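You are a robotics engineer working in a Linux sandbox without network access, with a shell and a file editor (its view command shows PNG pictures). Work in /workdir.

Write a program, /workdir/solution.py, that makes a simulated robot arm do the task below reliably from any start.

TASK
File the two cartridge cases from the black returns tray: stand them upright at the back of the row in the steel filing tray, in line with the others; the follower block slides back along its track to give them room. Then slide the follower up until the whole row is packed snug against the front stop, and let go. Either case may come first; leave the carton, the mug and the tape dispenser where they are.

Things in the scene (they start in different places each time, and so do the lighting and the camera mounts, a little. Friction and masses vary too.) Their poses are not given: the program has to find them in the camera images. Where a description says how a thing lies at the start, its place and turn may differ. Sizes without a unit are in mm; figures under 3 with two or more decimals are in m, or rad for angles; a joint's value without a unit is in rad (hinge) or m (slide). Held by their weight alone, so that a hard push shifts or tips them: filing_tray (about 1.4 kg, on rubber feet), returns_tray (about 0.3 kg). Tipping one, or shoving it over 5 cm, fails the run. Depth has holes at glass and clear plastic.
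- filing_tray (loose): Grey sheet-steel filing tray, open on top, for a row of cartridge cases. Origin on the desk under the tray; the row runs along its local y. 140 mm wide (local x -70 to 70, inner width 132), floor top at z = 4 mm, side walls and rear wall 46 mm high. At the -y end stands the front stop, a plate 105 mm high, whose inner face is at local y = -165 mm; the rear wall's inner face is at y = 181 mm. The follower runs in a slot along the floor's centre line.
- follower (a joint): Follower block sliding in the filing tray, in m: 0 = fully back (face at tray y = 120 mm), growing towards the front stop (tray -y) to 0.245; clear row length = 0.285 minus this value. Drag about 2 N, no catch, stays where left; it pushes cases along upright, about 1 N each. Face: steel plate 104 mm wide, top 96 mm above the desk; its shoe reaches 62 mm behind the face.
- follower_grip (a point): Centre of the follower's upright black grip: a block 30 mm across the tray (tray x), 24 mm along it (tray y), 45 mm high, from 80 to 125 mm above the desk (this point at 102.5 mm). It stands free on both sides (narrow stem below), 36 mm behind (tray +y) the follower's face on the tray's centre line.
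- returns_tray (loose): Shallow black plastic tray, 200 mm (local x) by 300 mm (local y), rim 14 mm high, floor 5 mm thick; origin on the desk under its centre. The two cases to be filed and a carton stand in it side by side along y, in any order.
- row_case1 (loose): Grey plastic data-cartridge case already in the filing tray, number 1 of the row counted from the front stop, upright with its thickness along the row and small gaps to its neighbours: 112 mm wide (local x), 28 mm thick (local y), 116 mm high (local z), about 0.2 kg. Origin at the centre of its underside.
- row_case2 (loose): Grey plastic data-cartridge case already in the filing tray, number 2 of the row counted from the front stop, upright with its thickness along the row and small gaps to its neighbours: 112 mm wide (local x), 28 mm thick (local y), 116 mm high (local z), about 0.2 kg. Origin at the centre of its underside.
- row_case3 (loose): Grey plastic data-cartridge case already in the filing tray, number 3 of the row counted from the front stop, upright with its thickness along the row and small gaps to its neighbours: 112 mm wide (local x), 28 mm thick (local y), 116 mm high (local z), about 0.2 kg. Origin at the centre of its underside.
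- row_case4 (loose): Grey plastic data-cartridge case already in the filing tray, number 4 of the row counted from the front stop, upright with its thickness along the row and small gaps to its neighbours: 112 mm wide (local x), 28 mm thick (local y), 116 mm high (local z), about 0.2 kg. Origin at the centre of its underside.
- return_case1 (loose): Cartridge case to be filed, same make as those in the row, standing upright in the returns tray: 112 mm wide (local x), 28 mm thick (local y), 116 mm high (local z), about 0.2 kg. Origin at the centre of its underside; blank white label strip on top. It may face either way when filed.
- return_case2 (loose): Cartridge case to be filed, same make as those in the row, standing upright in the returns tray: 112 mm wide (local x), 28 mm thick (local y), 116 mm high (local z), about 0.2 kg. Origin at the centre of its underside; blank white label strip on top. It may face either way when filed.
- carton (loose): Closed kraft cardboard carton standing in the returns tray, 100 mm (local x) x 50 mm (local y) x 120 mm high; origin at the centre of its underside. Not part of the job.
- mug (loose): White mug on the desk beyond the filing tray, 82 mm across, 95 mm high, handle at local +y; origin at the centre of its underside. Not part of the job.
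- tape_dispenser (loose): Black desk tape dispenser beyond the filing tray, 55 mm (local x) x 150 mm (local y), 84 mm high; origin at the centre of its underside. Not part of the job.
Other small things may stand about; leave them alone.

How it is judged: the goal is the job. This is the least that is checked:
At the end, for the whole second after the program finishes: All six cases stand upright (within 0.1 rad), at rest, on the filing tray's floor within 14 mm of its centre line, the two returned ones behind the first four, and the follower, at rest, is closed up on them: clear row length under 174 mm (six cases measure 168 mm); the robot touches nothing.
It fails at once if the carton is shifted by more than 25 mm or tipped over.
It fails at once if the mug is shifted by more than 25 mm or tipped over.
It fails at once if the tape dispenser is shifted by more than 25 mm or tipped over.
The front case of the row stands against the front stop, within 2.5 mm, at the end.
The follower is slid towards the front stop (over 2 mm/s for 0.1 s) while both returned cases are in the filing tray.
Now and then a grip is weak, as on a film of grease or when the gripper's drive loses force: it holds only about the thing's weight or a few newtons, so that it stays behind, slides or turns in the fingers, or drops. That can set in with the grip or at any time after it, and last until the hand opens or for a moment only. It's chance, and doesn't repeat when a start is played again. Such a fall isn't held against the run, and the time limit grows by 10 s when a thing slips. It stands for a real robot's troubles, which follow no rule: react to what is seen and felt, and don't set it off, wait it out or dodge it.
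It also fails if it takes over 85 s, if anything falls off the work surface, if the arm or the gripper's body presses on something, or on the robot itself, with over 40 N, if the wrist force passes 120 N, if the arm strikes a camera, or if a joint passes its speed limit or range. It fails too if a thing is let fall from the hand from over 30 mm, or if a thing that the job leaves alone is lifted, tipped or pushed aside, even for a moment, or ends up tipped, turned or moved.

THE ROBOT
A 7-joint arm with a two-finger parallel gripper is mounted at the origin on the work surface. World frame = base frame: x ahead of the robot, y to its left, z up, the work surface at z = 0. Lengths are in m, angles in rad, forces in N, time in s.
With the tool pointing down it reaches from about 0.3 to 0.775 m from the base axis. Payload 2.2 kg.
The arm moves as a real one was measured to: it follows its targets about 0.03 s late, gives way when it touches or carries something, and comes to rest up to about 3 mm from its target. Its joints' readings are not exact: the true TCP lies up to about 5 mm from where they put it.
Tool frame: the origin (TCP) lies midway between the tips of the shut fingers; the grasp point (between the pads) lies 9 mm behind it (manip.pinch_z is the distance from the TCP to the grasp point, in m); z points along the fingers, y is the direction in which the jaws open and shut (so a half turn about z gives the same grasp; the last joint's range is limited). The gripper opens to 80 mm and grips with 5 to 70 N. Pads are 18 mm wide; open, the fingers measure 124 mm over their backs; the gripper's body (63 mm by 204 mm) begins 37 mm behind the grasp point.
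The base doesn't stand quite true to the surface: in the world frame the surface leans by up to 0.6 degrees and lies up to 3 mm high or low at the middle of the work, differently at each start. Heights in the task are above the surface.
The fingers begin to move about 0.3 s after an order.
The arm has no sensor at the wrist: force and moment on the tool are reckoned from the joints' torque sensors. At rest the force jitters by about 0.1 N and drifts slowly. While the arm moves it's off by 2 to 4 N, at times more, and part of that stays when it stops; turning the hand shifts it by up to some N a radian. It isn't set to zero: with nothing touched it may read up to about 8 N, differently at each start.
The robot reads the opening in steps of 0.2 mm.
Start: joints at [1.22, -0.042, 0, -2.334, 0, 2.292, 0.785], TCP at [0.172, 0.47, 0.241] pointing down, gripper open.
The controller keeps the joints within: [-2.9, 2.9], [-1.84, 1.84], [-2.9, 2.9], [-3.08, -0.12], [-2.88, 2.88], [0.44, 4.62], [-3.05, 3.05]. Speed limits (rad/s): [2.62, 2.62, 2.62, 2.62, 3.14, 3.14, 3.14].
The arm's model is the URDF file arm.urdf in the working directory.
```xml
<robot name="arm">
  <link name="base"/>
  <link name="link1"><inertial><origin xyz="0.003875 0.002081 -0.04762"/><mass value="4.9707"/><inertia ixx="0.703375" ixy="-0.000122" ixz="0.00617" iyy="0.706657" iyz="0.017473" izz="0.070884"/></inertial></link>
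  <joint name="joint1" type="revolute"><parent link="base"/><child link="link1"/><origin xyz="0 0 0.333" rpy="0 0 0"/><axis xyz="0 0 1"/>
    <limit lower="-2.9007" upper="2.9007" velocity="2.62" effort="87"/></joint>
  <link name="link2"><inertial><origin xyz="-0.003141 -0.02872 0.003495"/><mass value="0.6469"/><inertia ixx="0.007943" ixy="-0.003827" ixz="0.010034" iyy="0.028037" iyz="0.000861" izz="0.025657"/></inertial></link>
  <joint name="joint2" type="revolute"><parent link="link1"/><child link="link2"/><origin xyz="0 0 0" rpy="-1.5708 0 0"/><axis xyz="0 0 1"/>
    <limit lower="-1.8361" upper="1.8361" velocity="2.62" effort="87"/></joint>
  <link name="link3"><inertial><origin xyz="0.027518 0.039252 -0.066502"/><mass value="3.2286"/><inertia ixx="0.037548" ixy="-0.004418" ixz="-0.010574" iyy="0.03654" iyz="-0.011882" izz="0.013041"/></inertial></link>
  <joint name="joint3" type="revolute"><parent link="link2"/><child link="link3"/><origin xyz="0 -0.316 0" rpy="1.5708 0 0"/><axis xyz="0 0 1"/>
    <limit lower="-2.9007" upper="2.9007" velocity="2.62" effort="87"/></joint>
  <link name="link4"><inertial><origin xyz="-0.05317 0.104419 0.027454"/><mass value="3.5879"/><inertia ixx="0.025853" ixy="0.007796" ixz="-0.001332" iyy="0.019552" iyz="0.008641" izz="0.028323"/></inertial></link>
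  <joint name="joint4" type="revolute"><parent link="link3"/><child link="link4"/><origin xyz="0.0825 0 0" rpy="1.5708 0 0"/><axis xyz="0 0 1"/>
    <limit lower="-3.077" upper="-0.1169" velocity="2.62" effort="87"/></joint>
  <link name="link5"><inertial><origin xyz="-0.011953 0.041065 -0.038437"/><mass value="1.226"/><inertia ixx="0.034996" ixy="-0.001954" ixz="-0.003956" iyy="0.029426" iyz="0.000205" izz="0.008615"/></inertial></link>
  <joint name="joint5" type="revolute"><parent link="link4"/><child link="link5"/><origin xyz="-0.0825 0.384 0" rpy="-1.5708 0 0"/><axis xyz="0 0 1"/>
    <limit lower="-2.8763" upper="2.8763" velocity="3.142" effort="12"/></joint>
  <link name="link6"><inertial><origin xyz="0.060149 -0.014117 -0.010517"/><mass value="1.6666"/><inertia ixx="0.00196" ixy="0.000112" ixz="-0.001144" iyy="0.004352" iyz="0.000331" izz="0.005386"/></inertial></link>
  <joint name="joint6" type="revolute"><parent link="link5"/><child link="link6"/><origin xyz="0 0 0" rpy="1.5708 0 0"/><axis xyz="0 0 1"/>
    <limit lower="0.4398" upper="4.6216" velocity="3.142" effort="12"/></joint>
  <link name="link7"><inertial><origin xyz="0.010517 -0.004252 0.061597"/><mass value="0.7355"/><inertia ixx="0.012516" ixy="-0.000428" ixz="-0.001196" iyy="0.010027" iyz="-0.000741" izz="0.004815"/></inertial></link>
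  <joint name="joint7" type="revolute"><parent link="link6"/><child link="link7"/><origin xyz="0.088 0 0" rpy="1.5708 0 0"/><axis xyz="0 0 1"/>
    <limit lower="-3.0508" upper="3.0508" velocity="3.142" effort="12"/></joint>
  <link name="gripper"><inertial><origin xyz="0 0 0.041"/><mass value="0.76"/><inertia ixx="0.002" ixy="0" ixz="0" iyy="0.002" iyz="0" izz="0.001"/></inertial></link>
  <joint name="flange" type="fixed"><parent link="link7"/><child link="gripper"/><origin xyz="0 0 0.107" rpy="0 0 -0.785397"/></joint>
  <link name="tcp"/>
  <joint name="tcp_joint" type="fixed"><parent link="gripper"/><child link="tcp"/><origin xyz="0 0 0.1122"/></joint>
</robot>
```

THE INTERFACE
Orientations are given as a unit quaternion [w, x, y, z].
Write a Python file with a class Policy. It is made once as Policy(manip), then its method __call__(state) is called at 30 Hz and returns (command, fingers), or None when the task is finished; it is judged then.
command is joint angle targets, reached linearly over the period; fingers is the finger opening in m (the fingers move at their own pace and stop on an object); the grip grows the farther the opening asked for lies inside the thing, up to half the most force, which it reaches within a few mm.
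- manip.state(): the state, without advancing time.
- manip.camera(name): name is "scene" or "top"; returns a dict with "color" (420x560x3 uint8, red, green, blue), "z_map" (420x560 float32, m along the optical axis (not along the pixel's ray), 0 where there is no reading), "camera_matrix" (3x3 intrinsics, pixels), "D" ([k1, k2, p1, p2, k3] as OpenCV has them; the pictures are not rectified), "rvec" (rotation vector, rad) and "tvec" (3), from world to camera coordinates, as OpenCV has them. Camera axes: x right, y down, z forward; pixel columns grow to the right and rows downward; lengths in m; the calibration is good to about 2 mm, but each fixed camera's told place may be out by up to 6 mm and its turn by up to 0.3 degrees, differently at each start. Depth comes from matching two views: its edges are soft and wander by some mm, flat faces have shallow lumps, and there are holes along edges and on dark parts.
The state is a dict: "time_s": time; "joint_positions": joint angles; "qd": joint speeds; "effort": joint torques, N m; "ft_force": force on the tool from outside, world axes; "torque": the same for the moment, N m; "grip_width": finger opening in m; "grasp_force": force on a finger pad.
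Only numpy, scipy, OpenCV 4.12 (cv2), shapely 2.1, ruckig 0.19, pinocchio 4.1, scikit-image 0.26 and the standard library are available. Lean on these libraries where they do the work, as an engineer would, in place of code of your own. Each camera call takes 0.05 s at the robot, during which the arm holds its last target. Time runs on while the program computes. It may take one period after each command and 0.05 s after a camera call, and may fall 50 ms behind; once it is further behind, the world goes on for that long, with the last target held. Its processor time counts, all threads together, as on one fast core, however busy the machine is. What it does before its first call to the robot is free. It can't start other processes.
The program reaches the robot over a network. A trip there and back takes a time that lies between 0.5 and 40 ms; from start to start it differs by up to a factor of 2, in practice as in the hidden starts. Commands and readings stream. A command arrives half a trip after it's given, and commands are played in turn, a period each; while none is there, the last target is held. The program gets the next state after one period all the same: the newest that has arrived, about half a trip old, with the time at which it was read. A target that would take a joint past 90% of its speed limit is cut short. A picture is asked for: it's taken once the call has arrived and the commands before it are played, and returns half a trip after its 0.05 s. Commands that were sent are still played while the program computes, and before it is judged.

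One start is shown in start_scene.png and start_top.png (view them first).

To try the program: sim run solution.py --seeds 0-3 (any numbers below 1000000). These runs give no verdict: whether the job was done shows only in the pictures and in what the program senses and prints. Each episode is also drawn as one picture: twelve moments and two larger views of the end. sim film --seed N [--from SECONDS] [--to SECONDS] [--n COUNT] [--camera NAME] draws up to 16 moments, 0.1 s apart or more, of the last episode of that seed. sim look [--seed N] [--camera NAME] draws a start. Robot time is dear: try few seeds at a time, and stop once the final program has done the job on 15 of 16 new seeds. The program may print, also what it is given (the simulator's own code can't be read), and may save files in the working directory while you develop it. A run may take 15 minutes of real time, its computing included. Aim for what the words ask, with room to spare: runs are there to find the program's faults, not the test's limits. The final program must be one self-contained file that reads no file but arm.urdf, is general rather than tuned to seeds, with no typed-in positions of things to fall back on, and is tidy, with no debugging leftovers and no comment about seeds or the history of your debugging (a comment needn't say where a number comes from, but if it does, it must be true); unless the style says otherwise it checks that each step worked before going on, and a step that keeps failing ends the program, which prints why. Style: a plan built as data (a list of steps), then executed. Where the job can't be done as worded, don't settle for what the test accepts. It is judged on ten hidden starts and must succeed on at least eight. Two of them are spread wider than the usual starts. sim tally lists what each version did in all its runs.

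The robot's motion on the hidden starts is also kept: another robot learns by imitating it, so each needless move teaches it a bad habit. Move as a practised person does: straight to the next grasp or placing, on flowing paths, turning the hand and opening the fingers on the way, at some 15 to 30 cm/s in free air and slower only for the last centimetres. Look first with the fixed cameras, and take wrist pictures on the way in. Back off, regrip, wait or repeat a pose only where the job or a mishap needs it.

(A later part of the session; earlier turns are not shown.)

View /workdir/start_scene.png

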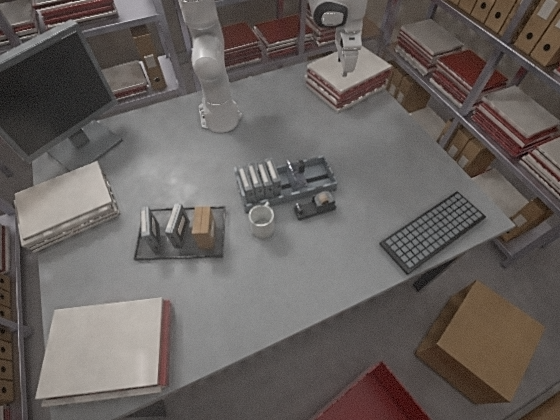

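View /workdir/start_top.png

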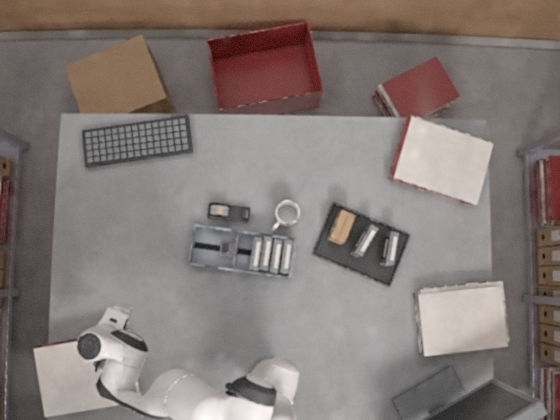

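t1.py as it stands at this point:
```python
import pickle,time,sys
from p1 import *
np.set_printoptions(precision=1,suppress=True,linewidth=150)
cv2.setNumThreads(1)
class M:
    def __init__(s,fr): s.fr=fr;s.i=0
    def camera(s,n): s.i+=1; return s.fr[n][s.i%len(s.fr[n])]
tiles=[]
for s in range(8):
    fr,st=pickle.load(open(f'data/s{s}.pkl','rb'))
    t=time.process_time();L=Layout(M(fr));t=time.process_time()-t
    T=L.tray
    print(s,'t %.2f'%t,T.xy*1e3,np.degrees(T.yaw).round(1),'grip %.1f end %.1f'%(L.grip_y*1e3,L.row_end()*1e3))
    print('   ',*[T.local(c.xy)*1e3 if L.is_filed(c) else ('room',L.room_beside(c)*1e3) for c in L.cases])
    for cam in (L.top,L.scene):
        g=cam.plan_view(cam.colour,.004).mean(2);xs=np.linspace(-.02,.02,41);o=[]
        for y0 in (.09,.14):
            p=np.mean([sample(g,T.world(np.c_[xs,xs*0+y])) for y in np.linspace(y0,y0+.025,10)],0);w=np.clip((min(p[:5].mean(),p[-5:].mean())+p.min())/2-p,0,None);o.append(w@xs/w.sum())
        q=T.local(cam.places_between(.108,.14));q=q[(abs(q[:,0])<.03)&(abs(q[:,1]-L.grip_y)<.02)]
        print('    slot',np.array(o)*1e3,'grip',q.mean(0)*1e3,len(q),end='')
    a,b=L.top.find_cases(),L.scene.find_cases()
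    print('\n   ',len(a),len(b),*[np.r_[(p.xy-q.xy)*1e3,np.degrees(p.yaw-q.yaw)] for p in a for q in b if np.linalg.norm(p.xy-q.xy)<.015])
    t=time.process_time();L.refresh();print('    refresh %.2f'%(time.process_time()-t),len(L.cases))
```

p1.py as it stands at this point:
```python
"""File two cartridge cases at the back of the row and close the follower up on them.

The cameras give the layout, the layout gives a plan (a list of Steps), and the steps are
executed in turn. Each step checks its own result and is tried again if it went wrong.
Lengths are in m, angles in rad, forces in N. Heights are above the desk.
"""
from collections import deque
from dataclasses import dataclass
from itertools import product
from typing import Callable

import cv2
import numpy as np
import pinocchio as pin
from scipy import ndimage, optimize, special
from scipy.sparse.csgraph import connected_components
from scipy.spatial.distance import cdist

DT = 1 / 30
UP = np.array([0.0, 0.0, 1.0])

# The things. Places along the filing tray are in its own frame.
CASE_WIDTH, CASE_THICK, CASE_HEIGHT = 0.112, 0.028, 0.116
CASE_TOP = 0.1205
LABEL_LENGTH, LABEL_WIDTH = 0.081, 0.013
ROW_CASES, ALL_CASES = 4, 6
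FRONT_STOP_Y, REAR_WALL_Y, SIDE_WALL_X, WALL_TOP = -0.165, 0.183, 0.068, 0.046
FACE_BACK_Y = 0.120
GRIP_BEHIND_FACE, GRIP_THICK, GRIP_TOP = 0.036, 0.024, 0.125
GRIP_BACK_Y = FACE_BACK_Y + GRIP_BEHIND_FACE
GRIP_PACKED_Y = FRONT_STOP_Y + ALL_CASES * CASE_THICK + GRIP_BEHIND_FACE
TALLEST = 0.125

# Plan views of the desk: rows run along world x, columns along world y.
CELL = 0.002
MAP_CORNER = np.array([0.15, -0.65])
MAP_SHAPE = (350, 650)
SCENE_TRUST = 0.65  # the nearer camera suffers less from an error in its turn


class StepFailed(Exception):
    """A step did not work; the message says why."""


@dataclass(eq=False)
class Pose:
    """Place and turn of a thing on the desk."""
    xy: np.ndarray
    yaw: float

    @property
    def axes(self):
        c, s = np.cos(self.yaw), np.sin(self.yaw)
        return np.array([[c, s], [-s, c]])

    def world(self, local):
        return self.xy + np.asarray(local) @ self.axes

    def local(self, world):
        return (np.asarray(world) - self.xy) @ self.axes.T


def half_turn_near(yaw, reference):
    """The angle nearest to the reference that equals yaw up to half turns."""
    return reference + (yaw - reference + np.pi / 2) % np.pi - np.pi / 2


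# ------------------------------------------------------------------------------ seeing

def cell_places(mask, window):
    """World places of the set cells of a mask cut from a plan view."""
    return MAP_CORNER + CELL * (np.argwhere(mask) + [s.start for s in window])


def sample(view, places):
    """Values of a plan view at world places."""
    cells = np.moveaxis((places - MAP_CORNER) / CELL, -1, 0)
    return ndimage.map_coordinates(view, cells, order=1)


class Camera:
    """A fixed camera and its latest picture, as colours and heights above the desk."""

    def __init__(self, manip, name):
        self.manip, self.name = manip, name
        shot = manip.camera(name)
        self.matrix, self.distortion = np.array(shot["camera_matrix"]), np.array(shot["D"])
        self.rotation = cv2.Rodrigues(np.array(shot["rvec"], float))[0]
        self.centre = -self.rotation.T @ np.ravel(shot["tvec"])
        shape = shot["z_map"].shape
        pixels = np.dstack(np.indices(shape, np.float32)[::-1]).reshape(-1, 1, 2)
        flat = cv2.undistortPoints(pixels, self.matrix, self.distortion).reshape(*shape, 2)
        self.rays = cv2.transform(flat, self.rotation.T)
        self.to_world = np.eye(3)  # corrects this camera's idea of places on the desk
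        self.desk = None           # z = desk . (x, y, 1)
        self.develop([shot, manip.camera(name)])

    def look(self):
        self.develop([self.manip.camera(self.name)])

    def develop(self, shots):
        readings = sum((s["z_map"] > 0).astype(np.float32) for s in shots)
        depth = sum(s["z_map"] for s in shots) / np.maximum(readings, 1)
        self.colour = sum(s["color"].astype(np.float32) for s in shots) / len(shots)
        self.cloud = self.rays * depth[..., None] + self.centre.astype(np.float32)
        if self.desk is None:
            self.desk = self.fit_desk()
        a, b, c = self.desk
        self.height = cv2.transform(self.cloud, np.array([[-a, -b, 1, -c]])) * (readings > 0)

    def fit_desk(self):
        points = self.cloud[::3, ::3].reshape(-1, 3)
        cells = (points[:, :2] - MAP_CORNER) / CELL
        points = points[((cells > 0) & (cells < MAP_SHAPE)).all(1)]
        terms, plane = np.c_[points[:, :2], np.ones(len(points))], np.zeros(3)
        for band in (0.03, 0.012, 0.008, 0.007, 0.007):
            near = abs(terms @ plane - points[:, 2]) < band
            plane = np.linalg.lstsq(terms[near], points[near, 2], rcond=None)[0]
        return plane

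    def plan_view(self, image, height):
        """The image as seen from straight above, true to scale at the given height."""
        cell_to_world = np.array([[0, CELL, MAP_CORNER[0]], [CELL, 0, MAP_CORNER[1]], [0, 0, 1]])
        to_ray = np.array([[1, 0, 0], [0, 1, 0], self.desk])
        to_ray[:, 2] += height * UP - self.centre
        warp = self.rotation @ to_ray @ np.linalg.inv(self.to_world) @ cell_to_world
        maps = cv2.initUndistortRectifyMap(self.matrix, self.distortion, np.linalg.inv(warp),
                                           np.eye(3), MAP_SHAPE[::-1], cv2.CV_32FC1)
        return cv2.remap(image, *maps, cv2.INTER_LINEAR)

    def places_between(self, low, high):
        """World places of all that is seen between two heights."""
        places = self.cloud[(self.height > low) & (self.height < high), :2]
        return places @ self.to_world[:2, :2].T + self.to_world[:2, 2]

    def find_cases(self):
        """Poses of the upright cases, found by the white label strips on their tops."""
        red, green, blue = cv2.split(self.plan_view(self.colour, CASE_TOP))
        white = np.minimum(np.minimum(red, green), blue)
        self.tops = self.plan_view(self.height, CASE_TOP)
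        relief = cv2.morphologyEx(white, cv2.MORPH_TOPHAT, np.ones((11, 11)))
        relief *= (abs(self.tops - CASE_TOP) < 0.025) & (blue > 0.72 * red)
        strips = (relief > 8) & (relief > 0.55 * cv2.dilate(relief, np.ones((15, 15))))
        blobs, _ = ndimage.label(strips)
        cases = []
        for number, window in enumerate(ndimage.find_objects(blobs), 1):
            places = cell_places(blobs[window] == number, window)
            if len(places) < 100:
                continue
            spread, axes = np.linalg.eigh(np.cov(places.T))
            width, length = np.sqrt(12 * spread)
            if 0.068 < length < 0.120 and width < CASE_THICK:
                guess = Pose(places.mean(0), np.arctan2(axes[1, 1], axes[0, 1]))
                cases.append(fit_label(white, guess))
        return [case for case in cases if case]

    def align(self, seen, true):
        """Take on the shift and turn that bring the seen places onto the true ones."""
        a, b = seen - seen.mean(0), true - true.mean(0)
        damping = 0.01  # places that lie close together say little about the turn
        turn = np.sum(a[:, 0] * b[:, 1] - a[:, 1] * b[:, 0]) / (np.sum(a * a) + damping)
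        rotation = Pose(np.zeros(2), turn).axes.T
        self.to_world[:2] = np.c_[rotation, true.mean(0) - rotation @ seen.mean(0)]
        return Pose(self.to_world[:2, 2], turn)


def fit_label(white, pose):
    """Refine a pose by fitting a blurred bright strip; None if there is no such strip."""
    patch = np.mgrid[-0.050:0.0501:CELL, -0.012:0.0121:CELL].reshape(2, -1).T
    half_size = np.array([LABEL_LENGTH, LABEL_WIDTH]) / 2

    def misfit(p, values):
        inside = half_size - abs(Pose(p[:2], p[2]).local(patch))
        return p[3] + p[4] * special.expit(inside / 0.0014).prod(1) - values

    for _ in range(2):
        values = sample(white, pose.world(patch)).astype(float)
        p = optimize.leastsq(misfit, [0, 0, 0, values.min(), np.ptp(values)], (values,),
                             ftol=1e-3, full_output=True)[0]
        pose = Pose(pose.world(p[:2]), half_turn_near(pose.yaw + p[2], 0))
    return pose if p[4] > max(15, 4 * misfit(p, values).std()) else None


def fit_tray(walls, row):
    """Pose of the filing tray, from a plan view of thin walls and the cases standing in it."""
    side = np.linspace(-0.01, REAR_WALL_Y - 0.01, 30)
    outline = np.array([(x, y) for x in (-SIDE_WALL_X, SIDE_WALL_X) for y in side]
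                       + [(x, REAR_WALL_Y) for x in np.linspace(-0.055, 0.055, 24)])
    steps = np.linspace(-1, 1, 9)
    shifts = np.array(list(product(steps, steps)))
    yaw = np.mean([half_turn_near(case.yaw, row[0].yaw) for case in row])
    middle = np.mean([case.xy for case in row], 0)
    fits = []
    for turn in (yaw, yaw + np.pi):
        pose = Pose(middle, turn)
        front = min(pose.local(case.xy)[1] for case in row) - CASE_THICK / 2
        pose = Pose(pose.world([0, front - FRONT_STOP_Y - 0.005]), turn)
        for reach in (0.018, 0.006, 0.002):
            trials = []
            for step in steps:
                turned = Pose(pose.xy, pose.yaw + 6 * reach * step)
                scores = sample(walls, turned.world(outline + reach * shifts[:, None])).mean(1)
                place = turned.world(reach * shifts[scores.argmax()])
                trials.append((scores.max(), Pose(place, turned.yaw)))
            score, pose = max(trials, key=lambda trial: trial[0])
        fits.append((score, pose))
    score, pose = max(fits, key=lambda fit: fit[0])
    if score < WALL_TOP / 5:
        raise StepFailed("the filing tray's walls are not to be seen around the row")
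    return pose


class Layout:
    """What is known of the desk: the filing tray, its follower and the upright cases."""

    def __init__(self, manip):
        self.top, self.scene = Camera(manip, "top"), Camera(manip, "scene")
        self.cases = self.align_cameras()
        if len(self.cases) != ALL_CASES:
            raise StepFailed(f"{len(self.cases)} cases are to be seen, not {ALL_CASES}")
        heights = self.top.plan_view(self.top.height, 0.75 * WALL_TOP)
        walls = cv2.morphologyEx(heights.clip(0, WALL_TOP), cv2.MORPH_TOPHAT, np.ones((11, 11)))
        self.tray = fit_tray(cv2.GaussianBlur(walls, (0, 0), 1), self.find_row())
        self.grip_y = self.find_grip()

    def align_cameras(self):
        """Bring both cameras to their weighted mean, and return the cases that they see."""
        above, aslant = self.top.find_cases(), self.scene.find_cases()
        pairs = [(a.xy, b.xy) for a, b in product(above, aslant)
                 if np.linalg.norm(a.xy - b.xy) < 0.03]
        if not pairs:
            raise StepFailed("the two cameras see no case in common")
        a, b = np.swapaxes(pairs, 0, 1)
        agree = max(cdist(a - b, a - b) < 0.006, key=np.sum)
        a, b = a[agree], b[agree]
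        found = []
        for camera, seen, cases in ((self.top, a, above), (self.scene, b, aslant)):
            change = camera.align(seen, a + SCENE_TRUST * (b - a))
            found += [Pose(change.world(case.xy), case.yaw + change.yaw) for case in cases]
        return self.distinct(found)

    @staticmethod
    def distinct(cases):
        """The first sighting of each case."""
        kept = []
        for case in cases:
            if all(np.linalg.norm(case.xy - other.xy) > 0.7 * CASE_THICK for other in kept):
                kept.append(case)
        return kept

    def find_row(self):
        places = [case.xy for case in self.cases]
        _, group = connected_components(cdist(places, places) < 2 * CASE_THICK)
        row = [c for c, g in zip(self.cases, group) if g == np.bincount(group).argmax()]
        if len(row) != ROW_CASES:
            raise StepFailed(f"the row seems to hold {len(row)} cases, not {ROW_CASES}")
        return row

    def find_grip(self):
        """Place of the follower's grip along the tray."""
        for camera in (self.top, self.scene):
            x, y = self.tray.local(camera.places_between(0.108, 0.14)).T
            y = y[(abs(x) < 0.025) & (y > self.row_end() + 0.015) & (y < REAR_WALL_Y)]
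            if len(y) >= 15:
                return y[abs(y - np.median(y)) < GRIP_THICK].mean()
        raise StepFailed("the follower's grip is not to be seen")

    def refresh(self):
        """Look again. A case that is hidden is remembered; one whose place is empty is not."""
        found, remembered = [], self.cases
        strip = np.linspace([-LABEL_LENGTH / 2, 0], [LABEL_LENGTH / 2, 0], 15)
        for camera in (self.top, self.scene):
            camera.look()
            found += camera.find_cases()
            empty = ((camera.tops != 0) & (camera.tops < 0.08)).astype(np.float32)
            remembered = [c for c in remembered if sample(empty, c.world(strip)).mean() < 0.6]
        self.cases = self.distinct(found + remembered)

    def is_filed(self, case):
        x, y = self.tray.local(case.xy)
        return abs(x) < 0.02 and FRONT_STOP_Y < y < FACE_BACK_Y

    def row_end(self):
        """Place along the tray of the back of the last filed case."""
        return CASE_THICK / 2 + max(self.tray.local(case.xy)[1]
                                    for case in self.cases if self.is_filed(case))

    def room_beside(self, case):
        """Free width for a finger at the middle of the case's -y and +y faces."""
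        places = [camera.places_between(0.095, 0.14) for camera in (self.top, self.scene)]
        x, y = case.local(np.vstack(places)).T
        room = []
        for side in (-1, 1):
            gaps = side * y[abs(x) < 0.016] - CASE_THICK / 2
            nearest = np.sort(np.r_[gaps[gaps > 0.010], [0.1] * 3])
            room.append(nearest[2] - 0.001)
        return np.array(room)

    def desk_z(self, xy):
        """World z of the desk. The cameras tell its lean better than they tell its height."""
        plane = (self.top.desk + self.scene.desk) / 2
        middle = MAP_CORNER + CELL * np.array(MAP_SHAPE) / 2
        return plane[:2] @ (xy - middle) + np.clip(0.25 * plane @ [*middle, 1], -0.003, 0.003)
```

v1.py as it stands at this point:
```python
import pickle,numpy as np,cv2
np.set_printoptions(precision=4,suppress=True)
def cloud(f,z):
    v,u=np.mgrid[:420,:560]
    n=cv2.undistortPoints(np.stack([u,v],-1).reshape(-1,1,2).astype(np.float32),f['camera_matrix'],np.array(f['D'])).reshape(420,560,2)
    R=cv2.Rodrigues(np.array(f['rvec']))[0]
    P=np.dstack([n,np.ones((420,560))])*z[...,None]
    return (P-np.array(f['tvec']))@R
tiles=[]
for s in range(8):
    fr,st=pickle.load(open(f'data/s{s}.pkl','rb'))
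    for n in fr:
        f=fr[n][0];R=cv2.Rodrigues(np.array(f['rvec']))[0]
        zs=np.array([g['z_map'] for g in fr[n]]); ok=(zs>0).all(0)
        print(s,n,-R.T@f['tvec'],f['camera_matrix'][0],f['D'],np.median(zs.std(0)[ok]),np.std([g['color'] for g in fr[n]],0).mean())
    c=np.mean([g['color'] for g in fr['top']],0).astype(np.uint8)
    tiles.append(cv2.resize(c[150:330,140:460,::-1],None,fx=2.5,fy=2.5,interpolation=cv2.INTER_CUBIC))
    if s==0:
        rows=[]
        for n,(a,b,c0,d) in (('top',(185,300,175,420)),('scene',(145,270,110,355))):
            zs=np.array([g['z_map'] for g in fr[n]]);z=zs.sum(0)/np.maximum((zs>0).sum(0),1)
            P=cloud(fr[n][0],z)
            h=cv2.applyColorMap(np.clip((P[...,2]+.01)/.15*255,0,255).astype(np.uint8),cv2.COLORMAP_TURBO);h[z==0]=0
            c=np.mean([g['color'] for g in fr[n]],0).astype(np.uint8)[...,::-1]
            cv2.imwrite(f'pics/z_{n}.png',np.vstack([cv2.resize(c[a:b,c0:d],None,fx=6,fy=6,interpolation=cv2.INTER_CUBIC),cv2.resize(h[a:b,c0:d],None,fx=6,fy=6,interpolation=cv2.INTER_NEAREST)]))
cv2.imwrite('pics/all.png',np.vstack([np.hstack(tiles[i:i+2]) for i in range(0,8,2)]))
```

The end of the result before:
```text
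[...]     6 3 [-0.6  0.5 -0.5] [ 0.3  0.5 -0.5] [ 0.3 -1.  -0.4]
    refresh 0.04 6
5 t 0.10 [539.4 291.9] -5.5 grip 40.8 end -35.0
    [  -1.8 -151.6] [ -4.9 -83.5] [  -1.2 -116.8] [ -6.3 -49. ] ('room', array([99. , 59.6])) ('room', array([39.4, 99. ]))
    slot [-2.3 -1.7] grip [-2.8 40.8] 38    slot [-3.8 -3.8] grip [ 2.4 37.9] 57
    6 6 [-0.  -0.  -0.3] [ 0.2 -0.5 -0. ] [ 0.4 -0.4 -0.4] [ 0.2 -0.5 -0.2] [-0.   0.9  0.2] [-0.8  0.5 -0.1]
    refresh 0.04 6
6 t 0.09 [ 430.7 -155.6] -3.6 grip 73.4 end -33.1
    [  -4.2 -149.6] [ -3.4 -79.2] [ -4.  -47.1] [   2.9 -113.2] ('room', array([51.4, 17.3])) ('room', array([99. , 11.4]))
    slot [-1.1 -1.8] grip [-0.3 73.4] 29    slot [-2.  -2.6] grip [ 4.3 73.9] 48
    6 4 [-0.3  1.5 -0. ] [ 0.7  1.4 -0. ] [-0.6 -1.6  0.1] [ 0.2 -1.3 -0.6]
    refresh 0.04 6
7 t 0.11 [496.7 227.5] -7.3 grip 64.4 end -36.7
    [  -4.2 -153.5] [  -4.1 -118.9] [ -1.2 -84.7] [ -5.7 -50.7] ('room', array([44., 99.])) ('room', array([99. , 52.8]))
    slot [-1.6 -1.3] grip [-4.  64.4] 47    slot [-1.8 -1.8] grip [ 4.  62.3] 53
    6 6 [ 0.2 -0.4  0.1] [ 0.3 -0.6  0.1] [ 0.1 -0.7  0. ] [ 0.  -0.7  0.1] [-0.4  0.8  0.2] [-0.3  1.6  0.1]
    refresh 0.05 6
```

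```bash
cd /workdir; sed -i 's/0.75 \* WALL_TOP/WALL_TOP/; s/-0.012:0.0121:CELL/-0.010:0.0101:CELL/; s/4 \* misfit/3 * misfit/' p1.py
python3 - <<'E'
s=open('p1.py').read()
s=s.replace('''        places = [camera.places_between(0.095, 0.14) for camera in (self.top, self.scene)]
        x, y = case.local(np.vstack(places)).T
''','''        x, y = case.local(self.top.places_between(0.085, 0.14)).T
''')
open('p1.py','w').write(s)
E
cat >> t1.py <<'E'
    G=T.world(np.mgrid[-.1:.1:.001,-.19:.21:.001].transpose(1,2,0));row=[]
    for cam,im,h,k in ((L.top,L.top.height,.046,3500),(L.top,L.top.colour.mean(2),.046,1.3),(L.top,L.top.colour.mean(2),.004,1.3),(L.scene,L.scene.height,.046,3500)):
        v=cv2.cvtColor((sample(cam.plan_view(im,h),G)*k).clip(0,255).astype(np.uint8),cv2.COLOR_GRAY2BGR)
        v[[32,100,168],::6]=(0,0,255);v[::6,373]=(0,0,255);row.append(v)
    tiles.append(np.hstack(row))
cv2.imwrite('pics/all.png',np.vstack(tiles))
E
OMP_NUM_THREADS=1 OPENBLAS_NUM_THREADS=1 python3 t1.py
```

View /workdir/pics/all.png

```text
0 t 0.11 [ 493.7 -111.3] -13.5 grip 37.2 end -31.8
    [  -0.2 -147.1] [  -7.2 -113.4] [ -3.  -80.9] [ -5.8 -45.8] ('room', array([50.7, 51.3])) ('room', array([99. , 46.1]))
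    slot [-0.9 -0.1] grip [ 0.1 37.2] 36    slot [-2. -2.] grip [ 2.7 39.6] 58
    6 6 [0.1 0.5 0.1] [-0.3  0.7 -0.1] [ 0.2  0.4 -0.4] [ 0.2  0.4 -0.2] [-0.3 -1.7 -0.5] [ 0.1 -0.4 -0.1]
    refresh 0.04 6
Traceback (most recent call last):
  File "/workdir/t1.py", line 11, in <module>
    t=time.process_time();L=Layout(M(fr));t=time.process_time()-t
                            ~~~~~~^^^^^^^
  File "/workdir/p1.py", line 220, in __init__
    raise StepFailed(f"{len(self.cases)} cases are to be seen, not {ALL_CASES}")
p1.StepFailed: 7 cases are to be seen, not 6
```

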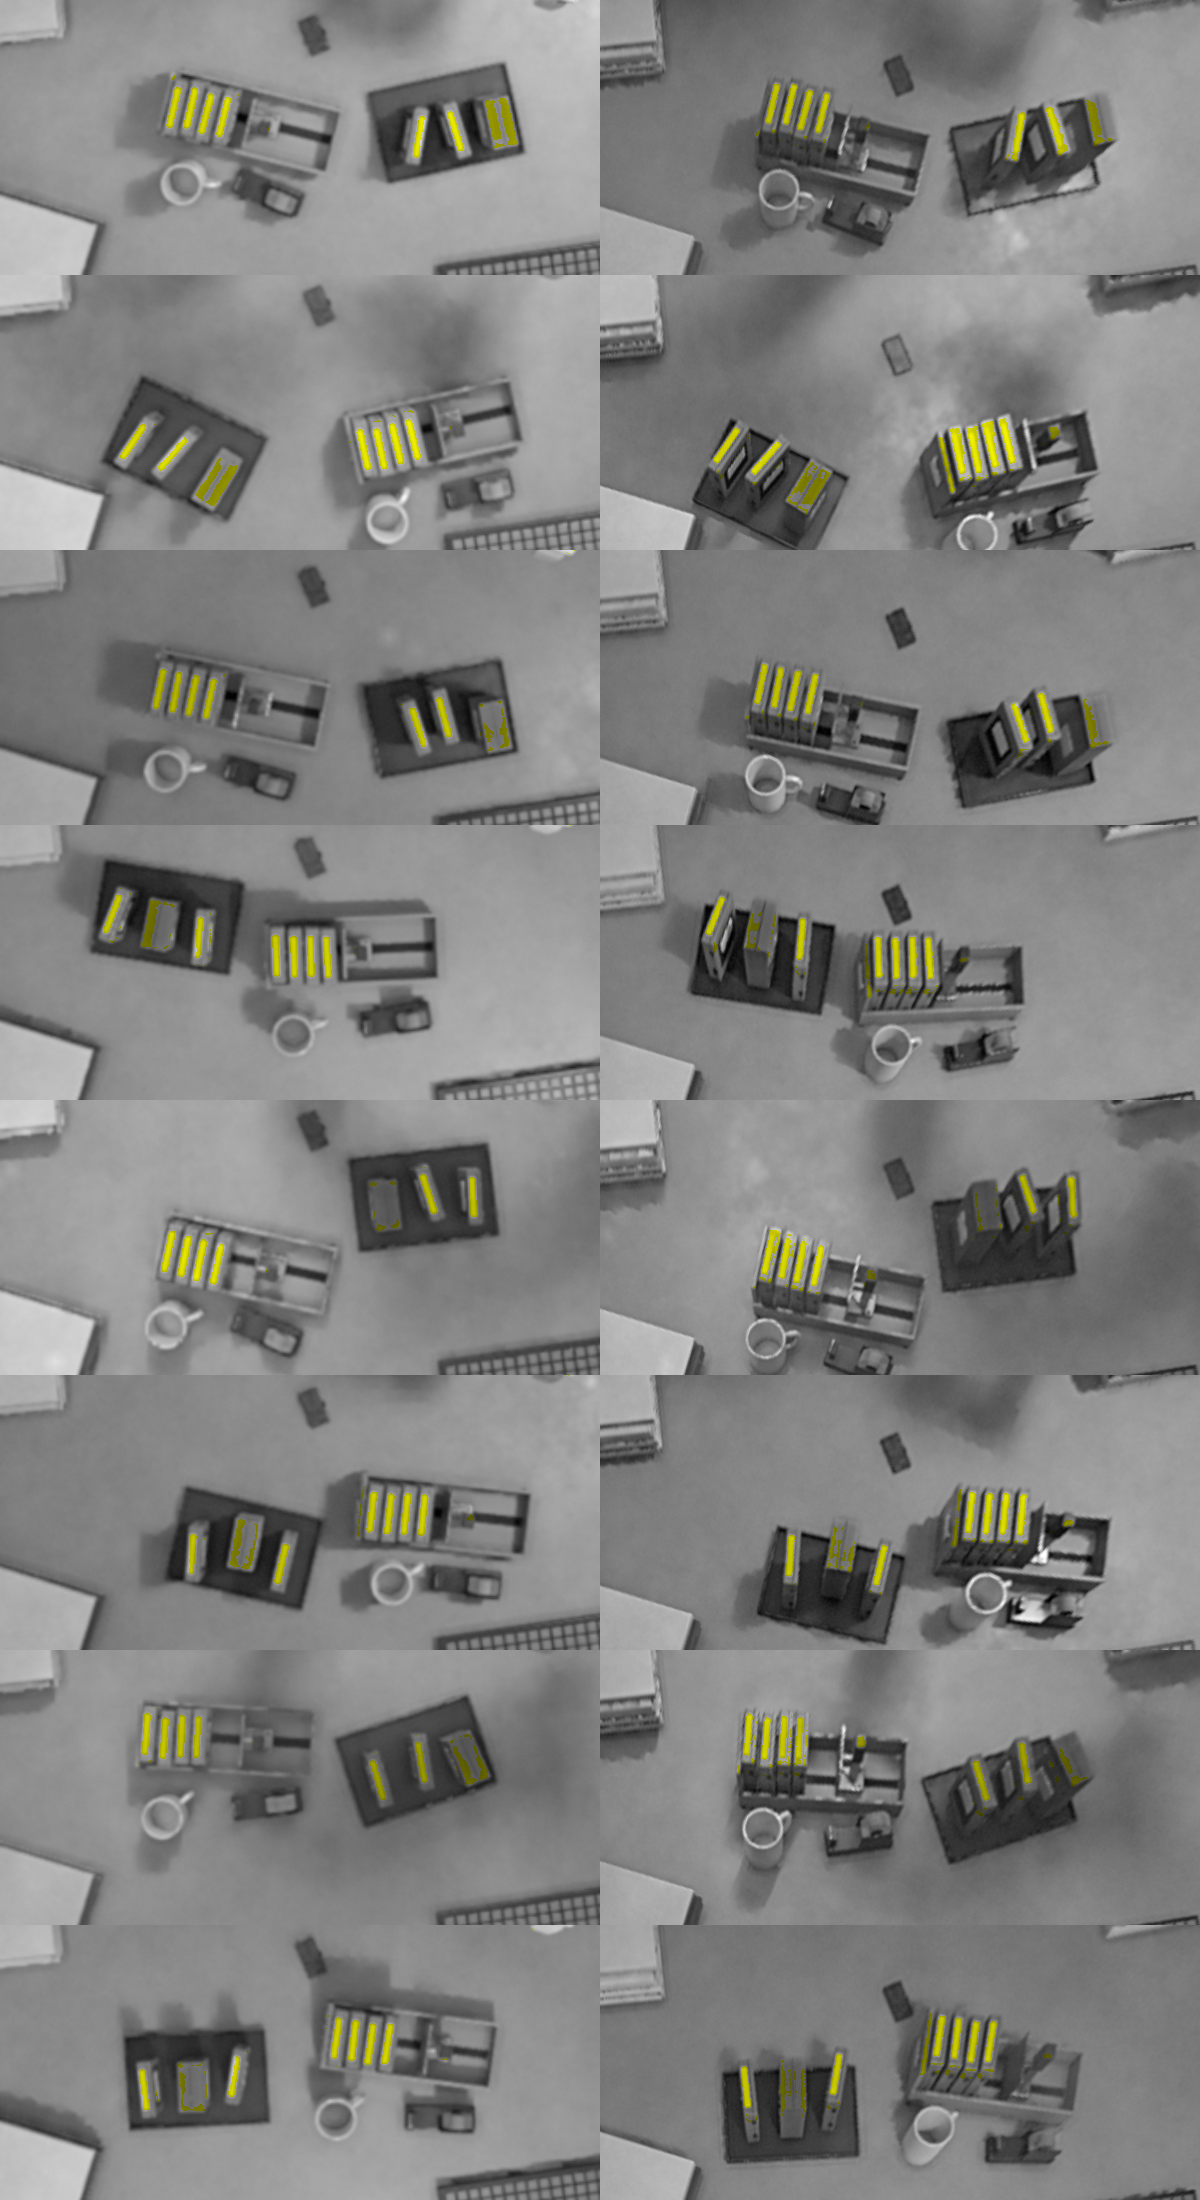

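```bash
cd /workdir; sed -i 's/-0.010:0.0101:CELL/-0.012:0.0121:CELL/; s/3 \* misfit/3.5 * misfit/; s/and width < CASE_THICK/and 0.008 < width < CASE_THICK/' p1.py
python3 - <<'E'
s=open('p1.py').read()
s=s.replace('''        return [case for case in cases if case]
''','''        return [case for case in cases if case and
                abs(np.median(sample(self.tops, case.world(LABEL_LINE))) - CASE_TOP) < 0.014]
''')
s=s.replace('''        strip = np.linspace([-LABEL_LENGTH / 2, 0], [LABEL_LENGTH / 2, 0], 15)
''','').replace("c.world(strip)","c.world(LABEL_LINE)")
s=s.replace('''ROW_CASES, ALL''','''LABEL_LINE = np.linspace([-LABEL_LENGTH / 2, 0], [LABEL_LENGTH / 2, 0], 15)
ROW_CASES, ALL''')
s=s.replace("        return self.distinct(found)\n","        return found[:ALL_CASES] if len(above) == ALL_CASES else self.distinct(found)\n")
open('p1.py','w').write(s)
E
OMP_NUM_THREADS=1 OPENBLAS_NUM_THREADS=1 python3 t1.py
```

View /workdir/pics/all.png

```text
0 t 0.11 [ 493.7 -111.5] -13.5 grip 37.2 end -31.8
    [  -0.2 -147.1] [  -7.2 -113.4] [ -3.  -80.9] [ -5.8 -45.8] ('room', array([50.8, 51.2])) ('room', array([99. , 46.2]))
    slot [-0.9 -0.1] grip [ 0.1 37.2] 36    slot [-2.1 -2. ] grip [ 2.7 39.9] 58
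    6 5 [0.1 0.2 0. ] [-0.3  0.4 -0.1] [ 0.1  0.  -0.5] [ 0.2  0.1 -0.2] [-0.  -0.7 -0. ]
    refresh 0.04 6
1 t 0.13 [571.4 262.9] 12.7 grip 43.5 end -32.2
    [ -1.  -46.2] ('room', array([99. , 54.2])) [ -0.2 -80.8] [   3.3 -114.4] [  -2.6 -147. ] ('room', array([48.6, 69.3]))
    slot [-1.  -1.3] grip [ 1.8 43.5] 46    slot [2.8 2.9] grip [ 7.1 42.5] 53
    6 3 [ 0.2 -1.5  0.5] [0.3 0.8 0.2] [-0.5  0.8  0.4]
    refresh 0.04 6
2 t 0.10 [ 550.1 -133.5] -11.8 grip 41.3 end -32.3
    [   0.8 -149. ] [   0.9 -115.4] [  0.6 -81.6] [ -0.3 -46.3] ('room', array([32.8, 54.7])) ('room', array([99. , 28.8]))
    slot [-0.1 -0.1] grip [ 2.1 41.3] 31    slot [-1.2 -1.1] grip [ 2.9 44.1] 59
    6 6 [ 0.3  0.2 -0.1] [-0.1  0.1  0. ] [-0.3  0.3 -0.1] [ 0.1  0.2 -0.2] [-0.2 -0.3  0. ] [ 0.1 -0.5 -0.2]
    refresh 0.04 6
3 t 0.10 [509.9 104.3] 2.1 grip 17.8 end -33.6
    ('room', array([99. , 51.5])) ('room', array([45.3, 99. ])) [  -3.1 -149.5] [  0.5 -80.4] [   0.2 -114.2] [  3.5 -47.6]
    slot [-0.9 -1.1] grip [-2.2 17.8] 34    slot [-1.4 -1.5] grip [ 1.8 19. ] 51
    6 6 [-0.2 -1.  -0.4] [-0.3 -0.2  0.1] [0.2 0.1 0.3] [-0.1  0.4 -0.1] [0.4 0.3 0. ] [0.1 0.4 0.2]
    refresh 0.04 6
4 t 0.09 [ 584.5 -123.6] -13.6 grip 66.0 end -29.1
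    ('room', array([45.6, 62.9])) ('room', array([51., 99.])) [   3.3 -144. ] [   4.8 -109.8] [  6.3 -78.3] [  4.3 -43.1]
    slot [-3.6 -4.9] grip [-0.1 66. ] 33    slot [-3.4 -4.5] grip [ 3.7 67. ] 54
    6 3 [-0.6  0.5 -0.5] [ 0.3  0.5 -0.5] [ 0.3 -1.  -0.4]
    refresh 0.04 6
5 t 0.09 [538.3 289. ] -5.7 grip 43.8 end -32.0
    [  -0.5 -148.5] [ -3.8 -80.5] [   0.  -113.8] [ -5.3 -46. ] ('room', array([99. , 62.2])) ('room', array([44.4, 99. ]))
    slot [-1.7 -1.3] grip [-2.  43.8] 38    slot [-3.4 -3.3] grip [ 3.2 41. ] 57
    6 6 [-0.  -0.  -0.3] [ 0.2 -0.5 -0. ] [ 0.4 -0.4 -0.4] [ 0.2 -0.5 -0.2] [-0.   0.9  0.2] [-0.8  0.5 -0.1]
    refresh 0.04 6
6 t 0.10 [ 430.3 -155.7] -3.6 grip 73.6 end -33.0
    [  -3.8 -149.5] [ -3.  -79.1] [ -3.6 -47. ] [   3.2 -113.1] ('room', array([62.1, 52.8])) ('room', array([99. , 63.7]))
    slot [-0.7 -1.4] grip [ 0.1 73.6] 29    slot [-1.6 -2.3] grip [ 4.7 74. ] 48
    6 4 [-0.3  1.5 -0. ] [ 0.7  1.4 -0. ] [-0.6 -1.6  0.1] [ 0.2 -1.3 -0.6]
    refresh 0.04 6
7 t 0.09 [495.5 225. ] -7.3 grip 67.0 end -34.2
    [  -3.4 -151. ] [  -3.3 -116.4] [ -0.4 -82.2] [ -4.9 -48.2] ('room', array([44., 99.])) ('room', array([99. , 52.4]))
    slot [-0.8 -0.5] grip [-3.2 67. ] 47    slot [-1. -1.] grip [ 4.8 64.9] 53
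    6 6 [ 0.2 -0.4  0.1] [ 0.3 -0.6  0.1] [ 0.1 -0.7  0. ] [ 0.  -0.7  0.1] [-0.4  0.8  0.2] [-0.3  1.6  0.1]
    refresh 0.03 6
```

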